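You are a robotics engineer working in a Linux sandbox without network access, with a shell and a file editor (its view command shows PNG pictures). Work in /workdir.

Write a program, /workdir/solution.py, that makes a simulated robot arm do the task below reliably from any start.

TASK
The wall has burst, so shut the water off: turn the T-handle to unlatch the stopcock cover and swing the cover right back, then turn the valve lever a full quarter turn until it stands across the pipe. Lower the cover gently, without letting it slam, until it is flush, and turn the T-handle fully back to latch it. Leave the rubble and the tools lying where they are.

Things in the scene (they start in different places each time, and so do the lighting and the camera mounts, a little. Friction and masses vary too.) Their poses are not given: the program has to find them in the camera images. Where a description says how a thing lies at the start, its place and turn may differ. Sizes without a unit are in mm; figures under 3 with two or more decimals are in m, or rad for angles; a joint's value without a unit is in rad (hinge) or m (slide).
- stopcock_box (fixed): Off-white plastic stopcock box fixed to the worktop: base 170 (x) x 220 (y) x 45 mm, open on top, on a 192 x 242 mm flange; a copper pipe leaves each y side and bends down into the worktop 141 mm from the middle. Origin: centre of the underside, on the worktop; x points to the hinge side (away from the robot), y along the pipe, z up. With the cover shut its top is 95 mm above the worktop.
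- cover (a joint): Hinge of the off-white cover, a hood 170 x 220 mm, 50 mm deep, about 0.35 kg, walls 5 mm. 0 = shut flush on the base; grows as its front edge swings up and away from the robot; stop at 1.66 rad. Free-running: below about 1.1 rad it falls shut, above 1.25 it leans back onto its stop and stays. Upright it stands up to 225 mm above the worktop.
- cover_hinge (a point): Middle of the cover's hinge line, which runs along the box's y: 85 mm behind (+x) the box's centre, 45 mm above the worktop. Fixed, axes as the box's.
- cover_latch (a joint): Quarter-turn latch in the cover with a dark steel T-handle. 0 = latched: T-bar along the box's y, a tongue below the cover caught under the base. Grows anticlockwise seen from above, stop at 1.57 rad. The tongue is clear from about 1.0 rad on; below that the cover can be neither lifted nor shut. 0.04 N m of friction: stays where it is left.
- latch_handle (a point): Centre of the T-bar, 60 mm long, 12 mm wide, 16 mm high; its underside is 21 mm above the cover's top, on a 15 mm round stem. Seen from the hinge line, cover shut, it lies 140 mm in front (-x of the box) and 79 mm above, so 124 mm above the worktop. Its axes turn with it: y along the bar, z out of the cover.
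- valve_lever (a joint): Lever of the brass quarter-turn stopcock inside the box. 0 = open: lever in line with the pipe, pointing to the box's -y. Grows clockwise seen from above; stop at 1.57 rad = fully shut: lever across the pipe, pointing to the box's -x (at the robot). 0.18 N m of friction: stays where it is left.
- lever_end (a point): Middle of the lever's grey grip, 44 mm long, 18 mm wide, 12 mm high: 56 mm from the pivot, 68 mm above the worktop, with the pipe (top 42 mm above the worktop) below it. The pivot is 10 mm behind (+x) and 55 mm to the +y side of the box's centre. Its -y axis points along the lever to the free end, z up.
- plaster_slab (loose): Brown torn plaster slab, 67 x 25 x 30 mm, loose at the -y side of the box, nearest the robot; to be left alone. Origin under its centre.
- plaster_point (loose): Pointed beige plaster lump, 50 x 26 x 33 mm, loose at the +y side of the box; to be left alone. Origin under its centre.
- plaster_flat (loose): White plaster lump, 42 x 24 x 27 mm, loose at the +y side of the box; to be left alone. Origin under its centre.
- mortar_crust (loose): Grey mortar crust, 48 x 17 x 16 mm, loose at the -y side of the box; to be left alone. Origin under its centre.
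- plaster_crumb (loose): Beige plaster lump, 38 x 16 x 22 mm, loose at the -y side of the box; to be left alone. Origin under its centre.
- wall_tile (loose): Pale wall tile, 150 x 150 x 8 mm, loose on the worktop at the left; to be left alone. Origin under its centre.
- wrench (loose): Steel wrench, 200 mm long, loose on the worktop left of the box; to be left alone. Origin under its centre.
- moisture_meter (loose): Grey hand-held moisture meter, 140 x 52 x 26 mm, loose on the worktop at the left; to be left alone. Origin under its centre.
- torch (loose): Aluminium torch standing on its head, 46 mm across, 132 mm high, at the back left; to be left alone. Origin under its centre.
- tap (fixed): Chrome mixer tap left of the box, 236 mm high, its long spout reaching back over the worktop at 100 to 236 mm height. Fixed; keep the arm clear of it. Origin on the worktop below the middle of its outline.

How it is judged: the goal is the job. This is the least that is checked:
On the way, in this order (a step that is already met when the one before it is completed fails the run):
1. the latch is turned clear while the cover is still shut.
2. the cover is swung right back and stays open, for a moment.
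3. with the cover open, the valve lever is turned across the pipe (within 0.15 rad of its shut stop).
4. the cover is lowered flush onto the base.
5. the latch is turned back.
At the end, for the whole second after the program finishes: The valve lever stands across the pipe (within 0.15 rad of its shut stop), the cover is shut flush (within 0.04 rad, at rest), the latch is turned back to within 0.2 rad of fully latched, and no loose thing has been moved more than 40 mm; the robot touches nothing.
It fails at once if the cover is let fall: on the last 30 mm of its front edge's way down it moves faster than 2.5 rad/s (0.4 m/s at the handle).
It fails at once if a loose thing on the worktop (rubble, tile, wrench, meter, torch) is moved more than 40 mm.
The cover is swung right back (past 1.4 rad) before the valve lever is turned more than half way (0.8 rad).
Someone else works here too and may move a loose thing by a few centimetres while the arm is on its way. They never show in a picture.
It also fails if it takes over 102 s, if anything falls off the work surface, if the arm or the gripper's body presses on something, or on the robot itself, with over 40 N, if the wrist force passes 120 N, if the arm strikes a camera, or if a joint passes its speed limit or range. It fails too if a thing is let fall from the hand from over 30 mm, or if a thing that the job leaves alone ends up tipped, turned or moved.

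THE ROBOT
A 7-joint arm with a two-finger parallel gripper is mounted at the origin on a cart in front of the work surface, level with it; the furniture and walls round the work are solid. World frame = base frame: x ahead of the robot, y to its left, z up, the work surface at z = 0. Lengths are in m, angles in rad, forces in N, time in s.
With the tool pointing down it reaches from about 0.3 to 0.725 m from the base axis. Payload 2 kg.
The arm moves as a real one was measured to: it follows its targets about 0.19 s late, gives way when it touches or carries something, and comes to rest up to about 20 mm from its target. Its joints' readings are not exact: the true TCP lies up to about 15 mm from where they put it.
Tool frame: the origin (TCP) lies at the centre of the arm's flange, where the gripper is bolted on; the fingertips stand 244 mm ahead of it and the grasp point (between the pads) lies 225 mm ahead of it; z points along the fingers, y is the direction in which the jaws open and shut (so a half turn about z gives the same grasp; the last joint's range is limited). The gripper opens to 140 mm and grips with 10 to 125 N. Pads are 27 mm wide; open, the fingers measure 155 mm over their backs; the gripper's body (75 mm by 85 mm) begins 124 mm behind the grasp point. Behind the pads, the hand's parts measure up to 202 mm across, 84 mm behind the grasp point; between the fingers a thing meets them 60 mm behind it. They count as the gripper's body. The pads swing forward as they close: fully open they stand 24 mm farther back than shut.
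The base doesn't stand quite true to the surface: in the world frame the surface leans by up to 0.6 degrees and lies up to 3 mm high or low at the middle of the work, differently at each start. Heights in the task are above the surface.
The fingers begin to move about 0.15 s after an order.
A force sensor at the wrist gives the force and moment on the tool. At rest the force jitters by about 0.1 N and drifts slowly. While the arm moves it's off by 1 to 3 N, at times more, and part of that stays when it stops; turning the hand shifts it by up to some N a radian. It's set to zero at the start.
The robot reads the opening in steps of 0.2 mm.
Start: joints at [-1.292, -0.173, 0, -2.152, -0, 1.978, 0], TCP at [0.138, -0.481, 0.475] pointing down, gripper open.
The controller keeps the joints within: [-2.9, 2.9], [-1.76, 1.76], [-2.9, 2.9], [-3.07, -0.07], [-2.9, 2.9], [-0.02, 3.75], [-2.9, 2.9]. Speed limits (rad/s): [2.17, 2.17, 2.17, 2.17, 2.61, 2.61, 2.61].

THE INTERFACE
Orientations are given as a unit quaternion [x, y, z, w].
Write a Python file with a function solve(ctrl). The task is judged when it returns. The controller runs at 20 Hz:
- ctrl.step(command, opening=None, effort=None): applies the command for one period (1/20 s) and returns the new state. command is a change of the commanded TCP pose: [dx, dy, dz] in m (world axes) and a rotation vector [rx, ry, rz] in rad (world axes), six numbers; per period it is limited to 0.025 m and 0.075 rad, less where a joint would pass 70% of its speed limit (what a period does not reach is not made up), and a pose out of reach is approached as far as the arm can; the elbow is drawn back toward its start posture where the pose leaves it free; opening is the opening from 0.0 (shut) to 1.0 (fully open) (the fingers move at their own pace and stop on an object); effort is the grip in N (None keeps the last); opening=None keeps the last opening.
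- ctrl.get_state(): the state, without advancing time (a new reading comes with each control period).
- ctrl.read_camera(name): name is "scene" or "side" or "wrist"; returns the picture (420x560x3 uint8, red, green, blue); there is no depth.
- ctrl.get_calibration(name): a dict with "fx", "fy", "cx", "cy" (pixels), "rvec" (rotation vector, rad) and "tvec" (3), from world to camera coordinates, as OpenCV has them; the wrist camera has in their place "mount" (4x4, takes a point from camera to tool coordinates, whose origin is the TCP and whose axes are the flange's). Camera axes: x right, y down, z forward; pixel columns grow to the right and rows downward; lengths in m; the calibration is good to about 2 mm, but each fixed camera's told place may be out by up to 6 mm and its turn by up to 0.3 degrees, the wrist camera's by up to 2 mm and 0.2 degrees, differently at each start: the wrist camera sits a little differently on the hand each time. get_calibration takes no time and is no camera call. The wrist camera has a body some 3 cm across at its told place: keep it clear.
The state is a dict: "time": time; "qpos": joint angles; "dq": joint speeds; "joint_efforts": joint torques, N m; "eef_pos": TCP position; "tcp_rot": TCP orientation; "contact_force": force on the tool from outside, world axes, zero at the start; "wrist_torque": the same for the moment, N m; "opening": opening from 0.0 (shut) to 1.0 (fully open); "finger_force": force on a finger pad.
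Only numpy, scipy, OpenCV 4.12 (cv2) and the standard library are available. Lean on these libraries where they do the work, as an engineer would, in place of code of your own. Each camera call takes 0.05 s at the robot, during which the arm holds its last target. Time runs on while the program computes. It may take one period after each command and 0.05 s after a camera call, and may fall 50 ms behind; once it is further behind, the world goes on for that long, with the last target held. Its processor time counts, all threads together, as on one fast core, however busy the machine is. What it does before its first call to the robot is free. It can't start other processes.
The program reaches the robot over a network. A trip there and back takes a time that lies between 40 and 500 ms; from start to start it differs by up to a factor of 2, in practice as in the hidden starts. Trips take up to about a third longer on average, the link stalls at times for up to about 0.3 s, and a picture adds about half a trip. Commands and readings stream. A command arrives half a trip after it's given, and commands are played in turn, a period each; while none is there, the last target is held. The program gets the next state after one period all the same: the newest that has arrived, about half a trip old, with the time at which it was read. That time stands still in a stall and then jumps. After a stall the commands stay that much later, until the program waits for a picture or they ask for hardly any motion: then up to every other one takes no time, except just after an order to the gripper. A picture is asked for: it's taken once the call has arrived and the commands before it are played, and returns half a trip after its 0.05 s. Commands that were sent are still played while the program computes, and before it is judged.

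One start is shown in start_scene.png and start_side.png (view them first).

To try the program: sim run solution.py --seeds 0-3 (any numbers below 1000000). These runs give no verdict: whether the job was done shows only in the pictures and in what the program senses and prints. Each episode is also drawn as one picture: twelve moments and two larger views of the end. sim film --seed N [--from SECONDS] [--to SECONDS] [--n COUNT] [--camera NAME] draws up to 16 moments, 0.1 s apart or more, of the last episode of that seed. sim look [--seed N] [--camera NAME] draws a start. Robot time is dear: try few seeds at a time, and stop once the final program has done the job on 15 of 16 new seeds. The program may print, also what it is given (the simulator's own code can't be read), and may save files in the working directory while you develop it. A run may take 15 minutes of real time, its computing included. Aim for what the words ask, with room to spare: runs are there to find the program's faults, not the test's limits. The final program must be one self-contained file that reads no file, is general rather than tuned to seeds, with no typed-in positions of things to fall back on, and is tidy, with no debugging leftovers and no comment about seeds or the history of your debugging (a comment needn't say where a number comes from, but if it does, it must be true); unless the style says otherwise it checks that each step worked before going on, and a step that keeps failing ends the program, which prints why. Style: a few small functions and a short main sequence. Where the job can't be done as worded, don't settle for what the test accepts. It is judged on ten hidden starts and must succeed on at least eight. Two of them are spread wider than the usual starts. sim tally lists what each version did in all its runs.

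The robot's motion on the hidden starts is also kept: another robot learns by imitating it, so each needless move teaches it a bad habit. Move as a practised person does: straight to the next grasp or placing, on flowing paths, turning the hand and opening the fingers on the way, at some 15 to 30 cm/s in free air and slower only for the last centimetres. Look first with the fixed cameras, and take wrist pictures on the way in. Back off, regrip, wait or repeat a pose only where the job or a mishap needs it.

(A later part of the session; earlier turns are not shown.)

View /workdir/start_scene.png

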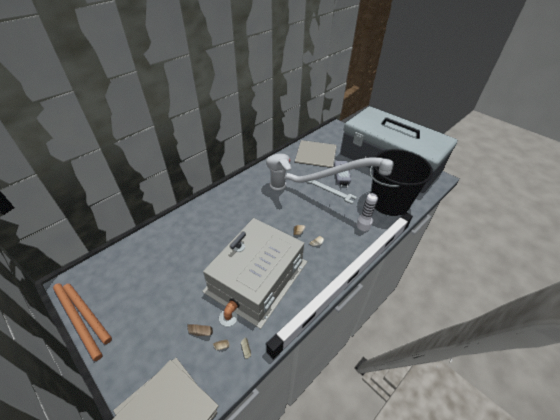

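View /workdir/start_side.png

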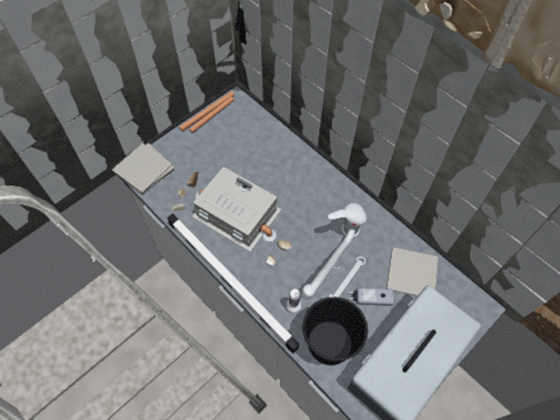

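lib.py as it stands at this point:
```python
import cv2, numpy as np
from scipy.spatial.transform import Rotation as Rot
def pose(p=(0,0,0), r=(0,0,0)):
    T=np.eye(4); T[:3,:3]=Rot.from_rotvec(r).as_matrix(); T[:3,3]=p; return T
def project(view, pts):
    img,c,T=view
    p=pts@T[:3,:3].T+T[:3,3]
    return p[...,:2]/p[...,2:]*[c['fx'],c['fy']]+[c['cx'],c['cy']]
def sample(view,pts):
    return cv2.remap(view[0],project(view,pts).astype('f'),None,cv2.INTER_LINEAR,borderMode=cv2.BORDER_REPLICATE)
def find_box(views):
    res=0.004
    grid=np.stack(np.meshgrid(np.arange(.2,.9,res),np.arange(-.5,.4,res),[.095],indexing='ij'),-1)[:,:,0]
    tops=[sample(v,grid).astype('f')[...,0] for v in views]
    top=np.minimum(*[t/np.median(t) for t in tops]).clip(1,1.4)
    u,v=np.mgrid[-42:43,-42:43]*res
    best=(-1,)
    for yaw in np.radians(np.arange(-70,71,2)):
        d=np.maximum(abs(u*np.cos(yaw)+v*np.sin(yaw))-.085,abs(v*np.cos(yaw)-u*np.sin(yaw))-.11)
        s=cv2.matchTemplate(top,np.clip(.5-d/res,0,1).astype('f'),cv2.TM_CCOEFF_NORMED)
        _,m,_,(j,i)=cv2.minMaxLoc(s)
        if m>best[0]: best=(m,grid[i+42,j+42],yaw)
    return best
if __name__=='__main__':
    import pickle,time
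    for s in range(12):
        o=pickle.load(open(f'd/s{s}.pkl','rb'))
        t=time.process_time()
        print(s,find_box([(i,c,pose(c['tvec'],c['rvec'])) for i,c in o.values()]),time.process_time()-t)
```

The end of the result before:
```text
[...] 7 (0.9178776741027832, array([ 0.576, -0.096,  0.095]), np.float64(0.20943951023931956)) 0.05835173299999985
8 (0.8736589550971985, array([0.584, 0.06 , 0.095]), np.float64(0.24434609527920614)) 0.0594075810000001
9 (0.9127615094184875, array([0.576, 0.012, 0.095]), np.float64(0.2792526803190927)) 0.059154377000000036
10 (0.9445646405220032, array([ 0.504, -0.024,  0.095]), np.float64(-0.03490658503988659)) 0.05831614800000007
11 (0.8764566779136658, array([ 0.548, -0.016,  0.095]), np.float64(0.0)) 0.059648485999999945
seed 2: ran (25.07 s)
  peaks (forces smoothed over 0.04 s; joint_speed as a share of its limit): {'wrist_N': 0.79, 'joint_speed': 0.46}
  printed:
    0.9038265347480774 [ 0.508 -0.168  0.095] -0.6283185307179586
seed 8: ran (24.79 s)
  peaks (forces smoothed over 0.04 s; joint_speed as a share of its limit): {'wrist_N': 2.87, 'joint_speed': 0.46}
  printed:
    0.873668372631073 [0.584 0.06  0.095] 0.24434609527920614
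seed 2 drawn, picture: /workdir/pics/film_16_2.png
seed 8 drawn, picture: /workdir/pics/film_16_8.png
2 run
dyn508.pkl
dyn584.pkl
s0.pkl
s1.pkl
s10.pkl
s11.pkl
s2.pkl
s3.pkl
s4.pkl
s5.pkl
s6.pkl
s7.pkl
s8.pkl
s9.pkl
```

```bash
cd /workdir; python3 -c "import matplotlib; print(matplotlib.__version__)"; cat > an.py <<'E'
from lib import *
import pickle
np.set_printoptions(precision=1,suppress=True,linewidth=200)
rows=[]
for k in(508,584):
    B,log,pics,c=pickle.load(open(f'd/dyn{k}.pkl','rb'))
    rows+= [np.hstack([p[0] for p in pics[:3]]),np.hstack([p[0] for p in pics[3:]])]
    for i,(T,s) in enumerate(log):
        if i%5==4:
            M=pose(s['eef_pos'],Rot.from_quat(s['tcp_rot']).as_rotvec()); G=pose([0,0,.235])
            print(i,'%.2f'%s['time'],(T@G)[:3,3]*1e3,'tcp',(M-T)[:3,3]*1e3,'tip',((M-T)@G)[:3,3]*1e3,'rot',Rot.from_matrix(M[:3,:3]@T[:3,:3].T).as_rotvec()*57.3,'F',s['contact_force'],'%.3f'%s['opening'])
cv2.imwrite('pics/w.png',np.vstack(rows)[...,::-1])
E
python3 an.py
```

View /workdir/pics/w.png

View /workdir/pics/film_16_8.png

```text
4 0.66 [ 144.1 -473.   237.7] tcp [-6.6 -7.1  0.5] tip [-6.7 -7.1  0.5] rot [ 0. -0.  1.] F [ 0.2 -0.  -0.1] 1.000
9 0.90 [ 162.5 -453.4  236.2] tcp [-24. -26.   1.] tip [-24.2 -25.5   1. ] rot [0.1 0.  3.9] F [-0.6 -0.5  0.2] 0.617
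14 1.16 [ 190.3 -423.7  233.9] tcp [-34.9 -45.5  -1.6] tip [-36.8 -42.7  -1.6] rot [0.7 0.4 6.2] F [-0.7 -1.   0.1] 0.350
19 1.41 [ 225.1 -386.6  230.9] tcp [-40.5 -56.2  -0.4] tip [-42.9 -52.3  -0.3] rot [1.  0.5 7.8] F [-0.  -1.4 -0.7] 0.350
24 1.66 [ 264.6 -344.4  227.6] tcp [-46.2 -62.5   1.8] tip [-49.  -58.1   1.9] rot [1.1 0.6 9.1] F [-0.8 -1.  -0.3] 0.350
29 1.91 [ 306.4 -299.8  224.1] tcp [-48.9 -64.8   2.6] tip [-52.2 -60.    2.7] rot [1.3 0.7 9.8] F [-0.8 -0.8  1. ] 0.350
34 2.16 [ 348.3 -255.1  220.6] tcp [-48.8 -63.2   2.9] tip [-52.7 -58.9   3. ] rot [1.1 0.8 9.9] F [-0.1 -0.4  0. ] 0.350
39 2.40 [ 387.7 -213.   217.3] tcp [-48.3 -60.1   3. ] tip [-52.7 -56.9   3.1] rot [0.9 1.  9.8] F [-0.6 -0.3  0.3] 0.350
44 2.66 [ 422.5 -175.8  214.4] tcp [-46.1 -49.1   2.9] tip [-50.5 -48.8   2.9] rot [0.2 1.1 8.7] F [-0.9 -0.3 -0.4] 0.350
49 2.91 [ 450.3 -146.2  212.1] tcp [-44.7 -36.4   1.5] tip [-48.8 -39.4   1.6] rot [-0.7  1.1  7.3] F [-1.   0.1 -0.7] 0.350
54 3.15 [ 468.6 -126.6  210.6] tcp [-36.  -25.    0.7] tip [-38.7 -26.6   0.7] rot [-0.4  0.7  5.4] F [ 0.4 -0.6  0.5] 0.350
59 3.41 [ 475.3 -119.5  210. ] tcp [-20.6  -9.8  -0.9] tip [-22.5  -8.4  -0.8] rot [0.4 0.4 2.8] F [-0.2 -0.1  0.2] 0.350
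64 3.66 [ 475.3 -119.5  210. ] tcp [-8.7  1.9 -2.6] tip [-11.2   3.6  -2.6] rot [0.4 0.6 1.3] F [-0.2 -0.3 -0.2] 0.350
69 3.91 [ 475.3 -119.5  210. ] tcp [-7.1  1.5 -2.8] tip [-9.8  3.7 -2.7] rot [0.5 0.6 1. ] F [-0.5 -0.6  0.3] 0.350
74 4.16 [ 475.3 -119.5  210. ] tcp [-7.3  0.7 -2.6] tip [-10.    3.1  -2.6] rot [0.6 0.6 0.9] F [-0.6 -0.6  0.4] 0.350
79 4.40 [ 475.3 -119.5  210. ] tcp [-7.3  1.  -2.5] tip [-10.    3.5  -2.5] rot [0.6 0.7 0.9] F [-0.1 -0.5  0.2] 0.350
84 4.66 [ 475.3 -119.5  210. ] tcp [-7.3  0.9 -2.6] tip [-10.1   3.6  -2.5] rot [0.7 0.7 0.9] F [-0.  -0.4  0.5] 0.350
89 5.15 [ 475.3 -119.5  203.8] tcp [-7.2  1.   3.5] tip [-10.    4.    3.5] rot [0.7 0.7 1. ] F [-0.1 -0.5  0.3] 0.350
94 5.40 [ 475.3 -119.5  190. ] tcp [-6.   0.6 15.4] tip [-8.6  3.5 15.4] rot [0.7 0.6 1. ] F [-0.7 -0.2  0.6] 0.350
99 5.64 [ 475.3 -119.5  176.2] tcp [-2.5 -0.4 20. ] tip [-5.  3. 20.] rot [0.8 0.6 1. ] F [-0.2 -0.1  0.5] 0.350
104 5.90 [ 475.3 -119.5  170. ] tcp [-1.2 -1.  10.3] tip [-4.4  2.9 10.3] rot [0.9 0.8 0.9] F [-0.5 -0.5 -0. ] 0.350
109 6.15 [ 475.3 -119.5  170. ] tcp [-1.  -0.9  0.9] tip [-4.6  3.1  1. ] rot [1.  0.9 0.9] F [-0.3 -0.2 -0.3] 0.350
114 6.40 [ 475.3 -119.5  170. ] tcp [-1.  -0.9  0.3] tip [-4.4  3.2  0.4] rot [1.  0.8 0.9] F [-0.3 -0.8 -0. ] 0.350
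119 6.65 [ 475.3 -119.5  170. ] tcp [-1.  -0.9  0.6] tip [-4.4  3.2  0.7] rot [1.  0.8 0.9] F [-0.2 -0.7 -0.1] 0.350
124 6.90 [ 475.3 -119.5  170. ] tcp [-1.  -0.9  0.8] tip [-4.4  3.1  0.9] rot [1.  0.8 0.9] F [-0.2 -0.6 -0. ] 0.350
129 7.15 [ 475.3 -119.5  170. ] tcp [-1.1 -0.8  1. ] tip [-4.3  3.1  1. ] rot [1.  0.8 0.9] F [-0.3 -0.5  0.1] 0.350
134 7.64 [ 474.1 -119.7  170. ] tcp [ 0.1 -0.6  1.2] tip [-3.1  3.3  1.2] rot [ 0.9  0.8 -2.9] F [-0.2 -0.5 -0. ] 0.350
139 7.88 [ 470.9 -120.2  170. ] tcp [3.4 1.  0.9] tip [-0.3  3.7  1. ] rot [  0.6   1.  -12.2] F [-0.6 -1.  -0.1] 0.086
144 8.14 [ 466.4 -120.9  170. ] tcp [ 7.1  2.  -0.4] tip [ 2.9  4.6 -0.3] rot [  0.5   1.1 -18.5] F [-0.4 -0.4  0.3] 0.086
149 8.39 [ 461.3 -121.7  170. ] tcp [10.5  0.6 -2.5] tip [ 5.8  3.6 -2.5] rot [  0.5   1.3 -21.8] F [ 0.4 -0.5 -0.3] 0.086
154 8.64 [ 456.2 -122.5  170. ] tcp [13.  -0.2 -4.4] tip [ 8.   3.  -4.3] rot [  0.5   1.4 -22.4] F [ 0.8 -1.1 -0.1] 0.086
159 8.88 [ 451.7 -123.2  170. ] tcp [12.9 -0.4 -4.2] tip [ 8.2  2.8 -4.1] rot [  0.6   1.3 -20.9] F [ 0.2 -0.1 -0.3] 0.086
164 9.14 [ 448.5 -123.7  170. ] tcp [10.9 -0.5 -3.7] tip [ 6.6  2.6 -3.6] rot [  0.6   1.2 -15.5] F [ 0.4 -0.9 -0.3] 0.086
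169 9.38 [ 447.3 -123.9  170. ] tcp [ 8.4 -0.7 -3.5] tip [ 4.3  2.6 -3.5] rot [ 0.7  1.1 -8.3] F [-0.3  0.2  0.2] 0.086
174 9.62 [ 447.3 -123.9  170. ] tcp [ 6.4 -0.7 -3.5] tip [ 2.4  2.6 -3.4] rot [ 0.8  1.  -2.6] F [-0.   0.2 -0.1] 0.086
179 9.89 [ 447.3 -123.9  170. ] tcp [ 6.  -0.5 -3.5] tip [ 2.1  2.8 -3.4] rot [ 0.8  1.  -1.4] F [ 0.1  0.4 -0.1] 0.086
184 10.14 [ 447.3 -123.9  170. ] tcp [ 6.  -0.5 -3.5] tip [ 2.   2.8 -3.4] rot [ 0.8  1.  -1.3] F [ 0.2  0.3 -0.2] 0.086
189 10.39 [ 447.3 -123.9  170. ] tcp [ 6.  -0.5 -3.5] tip [ 2.1  2.8 -3.4] rot [ 0.8  1.  -1.3] F [ 0.2  0.4 -0. ] 0.086
194 10.64 [ 447.3 -123.9  170. ] tcp [ 6.  -0.5 -3.5] tip [ 2.   2.8 -3.4] rot [ 0.8  1.  -1.3] F [ 0.2  0.2 -0.1] 0.086
199 11.22 [ 455.9 -130.1  172.1] tcp [-0.1  3.9 -5.6] tip [-6.5  9.  -5.6] rot [ 1.2  1.5 -1.3] F [ 0.1  0.3 -0.1] 0.086
204 11.46 [ 478.4 -146.5  178. ] tcp [-15.1  15.2 -10.3] tip [-25.5  23.8 -10.5] rot [ 2.1  2.5 -1.2] F [-0.2  0.3  0. ] 0.086
209 11.71 [ 510.3 -169.7  186.7] tcp [-33.3  27.6 -12.6] tip [-45.5  38.6 -13.5] rot [ 2.7  3.  -1. ] F [-0.3  0.7 -0. ] 0.086
214 11.97 [ 546.7 -196.2  197.4] tcp [-42.   32.3 -11. ] tip [-54.4  44.3 -12.9] rot [ 3.1  3.  -1. ] F [-0.1  0.9  0.6] 0.086
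219 12.22 [ 583.1 -222.6  208.8] tcp [-43.1  32.4 -12. ] tip [-55.8  44.8 -14.9] rot [ 3.2  3.1 -1. ] F [0.8 0.  0.2] 0.086
224 12.47 [ 614.8 -245.6  219.3] tcp [-39.3  29.7 -11.4] tip [-51.   41.2 -15. ] rot [ 3.1  2.8 -1. ] F [-0.1 -0.5 -0.1] 0.086
229 12.72 [ 637.1 -261.8  227. ] tcp [-31.1  23.7  -9.2] tip [-40.2  33.2 -12.6] rot [ 2.6  2.1 -1. ] F [0.6 0.  0.4] 0.086
234 12.97 [ 645.5 -267.9  230. ] tcp [-17.9  14.6  -5.7] tip [-22.9  20.8  -8. ] rot [ 1.8  1.1 -1. ] F [0.3 0.  0.2] 0.086
239 13.22 [ 645.5 -267.9  230. ] tcp [-6.9  7.2 -3.4] tip [-8.9 11.  -4.5] rot [ 1.2  0.3 -1.1] F [ 0.  -0.1 -0. ] 0.086
244 13.47 [ 645.5 -267.9  230. ] tcp [-4.6  6.  -3.2] tip [-6.2  9.4 -4.2] rot [ 1.1  0.2 -1.1] F [-0.3  0.2  0.1] 0.086
249 13.72 [ 645.5 -267.9  230. ] tcp [-4.6  5.9 -3. ] tip [-6.1  9.2 -4. ] rot [ 1.1  0.2 -1.1] F [0.  0.1 0.1] 0.086
254 13.97 [ 645.5 -267.9  230. ] tcp [-4.6  5.7 -3. ] tip [-6.2  8.9 -4. ] rot [ 1.1  0.2 -1.1] F [0.  0.3 0.2] 0.086
259 14.22 [ 645.5 -267.9  230. ] tcp [-4.7  5.5 -3. ] tip [-6.4  8.6 -4. ] rot [ 1.1  0.2 -1.1] F [ 0.1  0.3 -0.2] 0.086
264 14.71 [ 641.5 -262.1  228. ] tcp [-1.3  2.7 -1.7] tip [-2.4  2.6 -2. ] rot [ 1.2 -0.5 -4.9] F [ 0.3  0.5 -0.1] 0.086
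269 14.96 [ 629.7 -247.2  222.9] tcp [ 7.9 -3.9  1.6] tip [  9.4 -12.4   3.2] rot [  0.8  -2.2 -12.4] F [-0.4  0.1  0.1] 0.086
274 15.21 [ 610.6 -227.1  215.7] tcp [ 20.6 -11.1   3.1] tip [ 27.6 -27.4   6.6] rot [  0.   -3.9 -18.4] F [ 0.5  0.9 -0. ] 0.086
279 15.46 [ 585.6 -206.3  207.8] tcp [ 29.7 -15.9  -0.8] tip [ 42.7 -32.2   2.9] rot [  0.1  -4.8 -21.9] F [-0.2  0.2  0.2] 0.086
284 15.71 [ 558.1 -188.9  200.6] tcp [ 30.7 -16.5  -0. ] tip [ 47.1 -28.8   2.7] rot [  0.2  -4.8 -22.5] F [0.1 0.5 0.5] 0.086
289 15.96 [ 532.9 -176.8  194.9] tcp [ 27.8 -14.5   0.3] tip [ 44.2 -21.5   1.8] rot [  0.1  -4.2 -20.3] F [0.9 0.7 0.7] 0.086
294 16.21 [ 514.8 -170.1  191.3] tcp [ 22.6 -11.5  -1.5] tip [ 35.3 -13.8  -1. ] rot [  0.1  -3.1 -15.5] F [-0.1  0.5 -0.4] 0.086
299 16.46 [ 508. -168.  190.] tcp [14.7 -7.1 -4.1] tip [21.5 -5.8 -4. ] rot [ 0.4 -1.6 -8.1] F [-0.7  0.6 -0.3] 0.086
304 16.71 [ 508. -168.  190.] tcp [ 8.4 -3.7 -5.9] tip [10.9 -1.  -5.9] rot [ 0.7 -0.6 -2.4] F [-0.9  0.6 -0.2] 0.086
309 16.96 [ 508. -168.  190.] tcp [ 7.2 -3.3 -6.1] tip [ 9.4 -0.4 -6.1] rot [ 0.7 -0.5 -1.4] F [-0.7  0.5  0. ] 0.086
314 17.21 [ 508. -168.  190.] tcp [ 7.2 -3.3 -6.2] tip [ 9.3 -0.4 -6.2] rot [ 0.7 -0.5 -1.3] F [-0.7  0.4 -0.2] 0.086
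319 17.46 [ 508. -168.  190.] tcp [ 7.2 -3.3 -6.2] tip [ 9.3 -0.4 -6.2] rot [ 0.7 -0.5 -1.3] F [-0.6  0.4 -0.2] 0.086
324 17.71 [ 508. -168.  190.] tcp [ 7.3 -3.1 -6.2] tip [ 9.4 -0.2 -6.2] rot [ 0.7 -0.5 -1.3] F [-0.5  0.1 -0.2] 0.086
329 18.32 [ 507.6 -167.5  190.2] tcp [ 7.8 -3.1 -6.4] tip [ 9.9 -0.2 -6.4] rot [ 0.7 -0.5  0.8] F [-0.4  0.5 -0.1] 0.086
334 18.57 [ 506.6 -165.9  190.9] tcp [ 8.8 -4.6 -7.1] tip [10.9 -1.7 -7.1] rot [ 0.7 -0.5  6.4] F [-0.6  0.7 -0.2] 0.350
339 18.82 [ 505.  -163.5  191.8] tcp [ 9.5 -6.7 -7.7] tip [11.6 -3.8 -7.7] rot [ 0.6 -0.6 11.5] F [-0.2  1.1  0.1] 0.350
344 18.97 [ 502.9 -160.4  193.1] tcp [10.7 -9.3 -8.4] tip [12.8 -6.5 -8.4] rot [ 0.6 -0.6 18.6] F [-0.4  1.2 -0.3] 0.350
349 19.32 [ 500.4 -156.7  194.6] tcp [ 11.1 -10.2  -8.3] tip [13.5 -7.5 -8.3] rot [ 0.5 -0.7 22.5] F [-0.1  0.9  0.2] 0.350
354 19.57 [ 497.6 -152.7  196.3] tcp [ 12.4 -13.   -9.4] tip [ 14.8 -10.4  -9.3] rot [ 0.5 -0.7 28.6] F [-0.4  0.7 -0.3] 0.350
359 19.82 [ 494.7 -148.3  198.1] tcp [ 13.  -14.   -9.5] tip [ 15.7 -11.5  -9.5] rot [ 0.4 -0.8 31.4] F [ 0.   0.4 -0.1] 0.350
364 20.07 [ 491.6 -143.7  200. ] tcp [ 13.5 -14.1  -9.3] tip [ 16.2 -11.8  -9.3] rot [ 0.3 -0.8 33. ] F [-0.1  0.3  0.3] 0.350
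369 20.32 [ 488.6 -139.2  201.9] tcp [ 13.8 -13.6  -9.2] tip [ 16.6 -11.5  -9.2] rot [ 0.3 -0.8 33.6] F [0.2 0.2 0.3] 0.350
374 20.56 [ 485.6 -134.8  203.7] tcp [ 14.  -12.9  -9.1] tip [ 16.7 -11.1  -9.1] rot [ 0.2 -0.8 33.7] F [ 0.3  0.5 -0. ] 0.350
379 20.82 [ 482.9 -130.7  205.4] tcp [ 13.8 -11.5  -8.7] tip [ 16.3 -10.   -8.7] rot [ 0.2 -0.7 31.7] F [-0.3  0.2  0.3] 0.350
384 21.07 [ 480.4 -127.1  206.9] tcp [ 13.5 -10.   -8.4] tip [15.7 -8.8 -8.4] rot [ 0.2 -0.6 29.2] F [0.  0.4 0.2] 0.350
389 21.31 [ 478.3 -124.   208.2] tcp [13.  -8.5 -8. ] tip [14.8 -7.5 -8. ] rot [ 0.1 -0.5 26.2] F [ 0.1  0.5 -0.2] 0.350
394 21.57 [ 476.7 -121.6  209.1] tcp [11.9 -7.  -7.4] tip [13.2 -6.3 -7.4] rot [ 0.1 -0.3 21.2] F [-0.2 -0.9 -0.3] 0.350
399 21.82 [ 475.6 -120.   209.8] tcp [10.7 -5.6 -6.8] tip [11.6 -5.2 -6.8] rot [ 0.1 -0.2 15.6] F [ 0.4 -1.  -0.3] 0.350
404 22.07 [ 475.3 -119.5  210. ] tcp [ 9.3 -4.  -6.1] tip [ 9.9 -3.8 -6.1] rot [ 0.  -0.2  9. ] F [ 0.3 -1.   0.1] 0.350
409 22.31 [ 475.3 -119.5  210. ] tcp [ 8.  -3.3 -5.6] tip [ 8.4 -3.2 -5.6] rot [ 0.  -0.1  3.6] F [-0.2 -0.5 -0.1] 0.350
414 22.56 [ 475.3 -119.5  210. ] tcp [ 7.4 -3.1 -5.4] tip [ 7.8 -3.  -5.4] rot [ 0.  -0.1  1.6] F [-0.4 -1.  -0.3] 0.350
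419 22.82 [ 475.3 -119.5  210. ] tcp [ 7.3 -3.1 -5.5] tip [ 7.6 -3.  -5.5] rot [ 0.  -0.1  1.3] F [-0.4 -1.   0.1] 0.350
424 23.07 [ 475.3 -119.5  210. ] tcp [ 7.3 -3.1 -5.5] tip [ 7.6 -3.  -5.5] rot [ 0.  -0.1  1.3] F [-0.5 -0.9 -0.1] 0.350
429 23.32 [ 475.3 -119.5  210. ] tcp [ 7.3 -3.1 -5.5] tip [ 7.6 -3.  -5.5] rot [ 0.  -0.1  1.2] F [-0.4 -1.   0.1] 0.350
4 0.62 [ 145.1 -469.4  237.7] tcp [ -7.6 -10.8   0.6] tip [ -7.6 -10.7   0.6] rot [0. 0. 0.] F [ 0.2  0.1 -0. ] 1.000
9 0.87 [ 166.2 -439.7  236.2] tcp [-25.7 -38.5  -0.3] tip [-26.2 -37.3  -0.3] rot [0.3 0.1 0.5] F [-0.3 -0.4 -0.5] 0.588
14 1.11 [ 198.1 -394.8  233.9] tcp [-37.7 -65.   -2.5] tip [-39.6 -61.5  -2.4] rot [0.9 0.4 1.3] F [-1.  -0.3 -0.2] 0.350
19 1.37 [ 238.1 -338.5  230.9] tcp [-42.2 -78.2   0.1] tip [-44.  -74.3   0.1] rot [1.  0.4 1.6] F [ 0.4 -0.1  0.3] 0.350
24 1.62 [ 283.5 -274.6  227.6] tcp [-46.2 -85.7   1.9] tip [-47.6 -82.1   2. ] rot [0.9 0.3 1.7] F [-0.1 -0.   0. ] 0.350
29 1.87 [ 331.6 -207.   224.1] tcp [-48.3 -87.7   2.5] tip [-49.5 -84.9   2.5] rot [0.7 0.3 1.8] F [-0.4  0.7 -0.1] 0.350
34 2.12 [ 379.7 -139.4  220.6] tcp [-49.5 -84.4   2.8] tip [-51.  -82.8   2.8] rot [0.4 0.3 1.8] F [-0.1  0.7 -0.4] 0.350
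39 2.20 [425.1 -75.5 217.3] tcp [ -79.7 -124.4    5. ] tip [ -81.5 -123.     5. ] rot [0.3 0.4 1.9] F [ 1.  -0.3  0.9] 0.350
44 2.61 [465.1 -19.2 214.4] tcp [ -79.9 -101.5    2.3] tip [ -83.8 -104.2    2.4] rot [-0.6  1.   1.9] F [-0.8 -0.8 -0.1] 0.350
49 2.87 [497.   25.6 212.1] tcp [ -85.6 -109.6    4.3] tip [ -87.3 -113.4    4.3] rot [-0.9  0.4  1.3] F [-0.1 -1.1 -0.2] 0.350
54 3.12 [518.2  55.4 210.6] tcp [-67.2 -74.5   3.4] tip [-67.1 -76.6   3.4] rot [-0.5 -0.   1.3] F [ 0.3 -0.2  0.4] 0.350
59 3.37 [525.8  66.1 210. ] tcp [-43.6 -41.8   2. ] tip [-43.7 -43.9   2.1] rot [-0.5  0.   1.1] F [-0.   0.7 -0.5] 0.350
64 3.62 [525.8  66.1 210. ] tcp [-20.  -13.2  -0.6] tip [-21.1 -14.2  -0.6] rot [-0.3  0.3  1. ] F [0.2 0.6 0.3] 0.350
69 3.86 [525.8  66.1 210. ] tcp [-8.6 -0.5 -2.7] tip [-10.3   0.1  -2.7] rot [0.1 0.4 1. ] F [ 0.9  0.4 -0. ] 0.350
74 4.12 [525.8  66.1 210. ] tcp [-6.4 -1.9 -2.9] tip [-8.2 -0.5 -2.9] rot [0.4 0.4 0.9] F [ 0.1 -0.1 -0.1] 0.350
79 4.37 [525.8  66.1 210. ] tcp [-6.5 -1.9 -2.4] tip [-8.1 -0.3 -2.4] rot [0.4 0.4 1. ] F [-0.1  0.5 -0.1] 0.350
84 4.62 [525.8  66.1 210. ] tcp [-6.5 -1.7 -2.3] tip [-8.2  0.  -2.3] rot [0.4 0.4 1. ] F [0.  0.5 0. ] 0.350
89 5.29 [525.8  66.1 203.8] tcp [-6.5 -1.6  3.6] tip [-8.4  0.4  3.6] rot [0.5 0.5 1. ] F [0.3 0.5 0.2] 0.350
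94 5.54 [525.8  66.1 190. ] tcp [-5.7 -1.7 14.9] tip [-8.4  0.3 15. ] rot [0.5 0.6 1. ] F [-0.2  0.3  0.2] 0.350
99 5.79 [525.8  66.1 176.2] tcp [-2.  -1.4 18.6] tip [-5.1  1.1 18.7] rot [0.6 0.7 1. ] F [0.8 0.6 0.4] 0.350
104 6.04 [525.8  66.1 170. ] tcp [-0.5 -1.5  9.4] tip [-4.3  1.4  9.5] rot [0.7 0.9 1. ] F [-0.3 -0.3 -0.3] 0.350
109 6.29 [525.8  66.1 170. ] tcp [-0.3 -1.4  0.7] tip [-4.5  1.5  0.7] rot [0.7 1.  1. ] F [ 0.   0.3 -0.2] 0.350
114 6.53 [525.8  66.1 170. ] tcp [-0.2 -1.3  0.3] tip [-4.3  1.7  0.3] rot [0.7 1.  1. ] F [-0.1  0.2  0.1] 0.350
119 6.79 [525.8  66.1 170. ] tcp [-0.2 -1.2  0.3] tip [-4.3  1.7  0.4] rot [0.7 1.  1. ] F [0.3 0.2 0. ] 0.350
124 7.04 [525.8  66.1 170. ] tcp [-0.3 -1.2  0.4] tip [-4.3  1.7  0.5] rot [0.7 1.  1. ] F [0.3 0.3 0. ] 0.350
129 7.29 [525.8  66.1 170. ] tcp [-0.3 -1.2  0.4] tip [-4.3  1.7  0.5] rot [0.7 1.  1. ] F [ 0.3  0.3 -0.1] 0.350
134 7.74 [525.2  65.1 170. ] tcp [ 0.3 -0.1  0.5] tip [-3.6  2.8  0.5] rot [ 0.7  1.  -2.9] F [0.3 0.2 0.3] 0.350
139 7.99 [523.5  62.3 170. ] tcp [1.8 3.7 0.5] tip [-2.   5.2  0.5] rot [  0.3   1.  -11.8] F [0.3 0.4 0.4] 0.086
144 8.24 [521.2  58.4 170. ] tcp [ 4.   6.  -0.3] tip [ 0.   7.5 -0.3] rot [  0.2   1.  -17.7] F [0.5 0.3 0.2] 0.086
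149 8.49 [518.5  54.  170. ] tcp [ 6.5  6.  -1.8] tip [ 2.3  7.7 -1.8] rot [  0.2   1.1 -20.8] F [ 0.9  0.6 -0.3] 0.086
154 8.74 [515.8  49.5 170. ] tcp [ 8.9  6.2 -3.7] tip [ 4.3  7.9 -3.6] rot [  0.2   1.2 -21.3] F [0.9 0.9 0.1] 0.086
159 8.99 [513.5  45.6 170. ] tcp [ 9.9  5.6 -4.7] tip [ 5.2  7.3 -4.6] rot [  0.2   1.2 -19.2] F [ 2.7 -0.1  0. ] 0.086
164 9.24 [511.9  42.9 170. ] tcp [ 9.1  4.3 -4.3] tip [ 4.5  6.1 -4.3] rot [  0.3   1.2 -14.6] F [2.1 0.7 0. ] 0.086
169 9.49 [511.2  41.9 170. ] tcp [ 7.6  2.4 -4.1] tip [ 3.   4.3 -4.1] rot [ 0.4  1.1 -7.4] F [ 2.   1.4 -0.1] 0.086
174 9.73 [511.2  41.9 170. ] tcp [ 6.5  1.2 -4.2] tip [ 1.9  3.1 -4.1] rot [ 0.4  1.1 -2.2] F [3.  0.5 0.1] 0.086
179 9.99 [511.2  41.9 170. ] tcp [ 6.3  1.6 -4.2] tip [ 1.7  3.5 -4.1] rot [ 0.4  1.1 -1.3] F [2.9 0.7 0.1] 0.086
184 10.24 [511.2  41.9 170. ] tcp [ 6.3  1.7 -4.2] tip [ 1.7  3.6 -4.1] rot [ 0.5  1.1 -1.2] F [ 2.8  0.8 -0. ] 0.086
189 10.49 [511.2  41.9 170. ] tcp [ 6.3  1.7 -4.2] tip [ 1.7  3.6 -4.1] rot [ 0.5  1.1 -1.2] F [2.7 0.7 0.1] 0.086
194 10.74 [511.2  41.9 170. ] tcp [ 6.3  1.7 -4.2] tip [ 1.7  3.6 -4.1] rot [ 0.5  1.1 -1.2] F [ 2.8  0.5 -0.1] 0.086
199 11.02 [521.5  44.4 172.1] tcp [-1.  -0.2 -6.3] tip [-8.6  1.1 -6.3] rot [ 0.3  1.8 -1.2] F [2.8 0.9 0.2] 0.086
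204 11.45 [548.5  51.2 178. ] tcp [-20.2  -4.9 -11.8] tip [-35.1  -5.5 -12. ] rot [-0.1  3.6 -1.2] F [ 2.6  1.  -0.3] 0.086
209 11.70 [586.7  60.7 186.7] tcp [-45.3 -10.3 -17.8] tip [-66.5 -13.3 -18.8] rot [-0.7  5.2 -1.1] F [ 2.3  0.4 -0.2] 0.086
214 11.95 [630.5  71.6 197.4] tcp [-65.7 -14.2 -17.1] tip [-89.3 -19.3 -19.5] rot [-1.2  5.8 -0.8] F [2.7 0.4 0.1] 0.086
219 12.20 [674.1  82.5 208.8] tcp [-71.5 -16.  -17. ] tip [-95.8 -22.6 -20.8] rot [-1.6  6.  -0.4] F [2.2 0.8 0.4] 0.086
224 12.45 [712.1  91.9 219.3] tcp [-67.5 -15.9 -17. ] tip [-90.4 -23.1 -21.8] rot [-1.8  5.7 -0. ] F [3.1 0.  0.8] 0.086
229 12.70 [738.8  98.6 227. ] tcp [-55.7 -13.5 -14.1] tip [-74.3 -20.1 -19. ] rot [-1.7  4.7  0.2] F [ 3.   0.7 -0.1] 0.086
234 12.95 [749.  101.1 230. ] tcp [-35.7  -8.9  -9.1] tip [-47.4 -13.6 -12.6] rot [-1.3  2.9  0.4] F [3.  0.8 0. ] 0.086
239 13.19 [749.  101.1 230. ] tcp [-16.4  -4.4  -4.7] tip [-21.8  -7.4  -6.4] rot [-0.9  1.3  0.5] F [2.9 0.7 0.1] 0.086
244 13.45 [749.  101.1 230. ] tcp [-7.  -2.4 -3.5] tip [-9.7 -4.5 -4.5] rot [-0.7  0.6  0.6] F [2.8 0.6 0.5] 0.086
249 13.69 [749.  101.1 230. ] tcp [-5.9 -2.1 -3.3] tip [-8.2 -4.1 -4.2] rot [-0.7  0.6  0.6] F [2.4 0.9 0.4] 0.086
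254 13.95 [749.  101.1 230. ] tcp [-5.8 -2.  -3.1] tip [-8.1 -3.9 -3.9] rot [-0.7  0.5  0.6] F [2.4 1.1 0.2] 0.086
259 14.20 [749.  101.1 230. ] tcp [-5.8 -1.9 -3.1] tip [-8.1 -3.7 -3.9] rot [-0.6  0.5  0.6] F [2.5 0.8 0.2] 0.086
264 14.69 [741.9 101.7 228. ] tcp [-1.7 -0.7 -1.8] tip [-1.1 -4.1 -1.9] rot [ 0.1  0.1 -3.2] F [2.7 0.7 0.3] 0.086
269 14.94 [722.9 102.4 222.9] tcp [9.3 2.4 1.5] tip [17.8 -4.2  3.2] rot [  1.5  -1.2 -11.7] F [2.7 0.7 0.2] 0.086
274 15.19 [695.2 100.7 215.7] tcp [23.8  6.6  3.2] tip [41.8  0.1  6.8] rot [  2.8  -2.8 -18.9] F [2.7 1.1 0.1] 0.086
279 15.44 [663.3  94.8 207.8] tcp [33.9  9.1 -1. ] tip [54.9  6.8  2.5] rot [  3.4  -3.1 -22.4] F [3.  1.7 0.6] 0.086
284 15.69 [632.2  85.  200.6] tcp [35.8  8.2 -0.1] tip [55.8 11.6  2.5] rot [  3.6  -3.  -23.1] F [4.1 1.8 0.6] 0.086
289 15.94 [606.7  73.4 194.9] tcp [32.7  7.7  0.1] tip [48.1 17.5  1.7] rot [  3.7  -2.4 -21.1] F [3.5 2.2 0.7] 0.086
294 16.19 [590.   63.9 191.3] tcp [26.6  6.6 -1.7] tip [35.9 19.8 -1. ] rot [  3.7  -1.6 -16.3] F [ 3.5  3.1 -0.5] 0.086
299 16.44 [584.  60. 190.] tcp [17.3  4.8 -4.5] tip [21.  14.2 -4.2] rot [ 2.3 -0.7 -8.5] F [2.4 3.5 0.2] 0.086
304 16.69 [584.  60. 190.] tcp [ 9.6  3.6 -6.4] tip [10.1  9.  -6.4] rot [ 1.3 -0.1 -2.4] F [2.4 3.4 0.3] 0.086
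309 16.94 [584.  60. 190.] tcp [ 7.9  3.4 -6.6] tip [ 8.1  8.3 -6.6] rot [ 1.2 -0.  -1.4] F [ 2.5  3.5 -0.1] 0.086
314 17.19 [584.  60. 190.] tcp [ 7.8  3.4 -6.7] tip [ 8.   8.3 -6.7] rot [ 1.2 -0.  -1.2] F [2.3 3.6 0.2] 0.086
319 17.44 [584.  60. 190.] tcp [ 7.9  2.7 -6.8] tip [ 8.1  7.7 -6.7] rot [ 1.2 -0.  -1.2] F [ 2.5  3.5 -0.1] 0.086
324 17.60 [584.  60. 190.] tcp [ 8.   2.  -6.8] tip [ 8.2  6.8 -6.7] rot [ 1.2 -0.  -1.3] F [ 2.2  3.5 -0. ] 0.086
329 18.24 [583.3  60.1 190.2] tcp [ 8.6  2.  -7.1] tip [ 8.8  6.4 -7.1] rot [ 1.1 -0.1  0.8] F [ 2.5  3.5 -0. ] 0.086
334 18.48 [581.5  60.3 190.9] tcp [10.4  0.7 -7.7] tip [10.6  4.9 -7.7] rot [ 1.  -0.1  6.3] F [2.5 3.2 0. ] 0.350
339 18.74 [578.6  60.6 191.8] tcp [12.1 -1.  -8.2] tip [12.3  2.8 -8.2] rot [ 0.9 -0.1 11.1] F [ 2.5  3.6 -0.1] 0.350
344 18.99 [574.9  61.  193.1] tcp [13.2 -0.5 -8.4] tip [13.5  2.8 -8.4] rot [ 0.8 -0.2 14.5] F [2.7 3.2 0.3] 0.350
349 19.24 [570.5  61.4 194.6] tcp [14.2 -0.4 -8.5] tip [14.5  2.4 -8.4] rot [ 0.7 -0.2 17.2] F [3.1 3.6 0. ] 0.350
354 19.49 [565.6  61.9 196.3] tcp [14.9 -0.4 -8.4] tip [15.4  2.  -8.4] rot [ 0.6 -0.2 19.2] F [ 3.3  3.4 -0.1] 0.350
359 19.74 [560.3  62.5 198.1] tcp [15.4 -0.4 -8.3] tip [16.   1.8 -8.3] rot [ 0.5 -0.2 20.6] F [3.1 2.2 0.1] 0.350
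364 19.99 [554.9  63.1 200. ] tcp [15.7 -0.3 -8.1] tip [16.4  1.6 -8.1] rot [ 0.4 -0.2 21.4] F [ 3.   2.  -0.4] 0.350
369 20.24 [549.5  63.6 201.9] tcp [15.8 -0.2 -7.9] tip [16.6  1.6 -7.9] rot [ 0.4 -0.3 21.5] F [ 3.6  0.7 -0.6] 0.350
374 20.49 [544.2  64.2 203.7] tcp [15.6 -0.2 -7.7] tip [16.5  1.6 -7.7] rot [ 0.4 -0.3 21. ] F [1.7 1.1 0.2] 0.350
379 20.74 [539.3  64.7 205.4] tcp [15.2 -0.1 -7.5] tip [16.3  1.6 -7.5] rot [ 0.4 -0.3 19.8] F [ 1.8  0.2 -0.3] 0.350
384 21.00 [534.9  65.1 206.9] tcp [14.5 -0.3 -7.2] tip [15.7  1.4 -7.2] rot [ 0.4 -0.4 17.5] F [ 1.3 -0.7  0. ] 0.350
389 21.24 [531.2  65.5 208.2] tcp [13.9 -0.7 -7.1] tip [15.2  1.  -7. ] rot [ 0.4 -0.4 15.5] F [ 1.7 -0.1  0. ] 0.350
394 21.49 [528.3  65.8 209.1] tcp [12.9 -1.1 -6.8] tip [14.3  0.5 -6.8] rot [ 0.4 -0.4 12.4] F [ 0.9 -0.5 -0.6] 0.350
399 21.74 [526.4  66.  209.8] tcp [11.5 -1.5 -6.4] tip [12.9  0.1 -6.4] rot [ 0.4 -0.4  8.7] F [0.4 0.2 0.3] 0.350
404 21.99 [525.8  66.1 210. ] tcp [ 9.9 -1.7 -6. ] tip [11.2 -0.1 -5.9] rot [ 0.4 -0.3  4.4] F [0.2 0.2 0.1] 0.350
409 22.24 [525.8  66.1 210. ] tcp [ 8.8 -1.8 -5.7] tip [10.  -0.2 -5.7] rot [ 0.4 -0.3  1.5] F [-0.2  0.   0.4] 0.350
414 22.50 [525.8  66.1 210. ] tcp [ 8.7 -1.7 -5.7] tip [ 9.8 -0.2 -5.7] rot [ 0.4 -0.3  1.1] F [ 0.2  0.4 -0.1] 0.350
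419 22.74 [525.8  66.1 210. ] tcp [ 8.6 -1.6 -5.8] tip [ 9.8 -0.1 -5.8] rot [ 0.4 -0.3  1.1] F [0.  0.2 0.1] 0.350
424 22.99 [525.8  66.1 210. ] tcp [ 8.6 -1.5 -5.7] tip [ 9.7  0.1 -5.7] rot [ 0.4 -0.3  1.1] F [0.1 0.3 0. ] 0.350
429 23.24 [525.8  66.1 210. ] tcp [ 8.6 -1.3 -5.7] tip [ 9.7  0.2 -5.7] rot [ 0.4 -0.3  1.1] F [0.  0.3 0.2] 0.350
Traceback (most recent call last):
  File "<string>", line 1, in <module>
    import matplotlib; print(matplotlib.__version__)
    ^^^^^^^^^^^^^^^^^
ModuleNotFoundError: No module named 'matplotlib'
```

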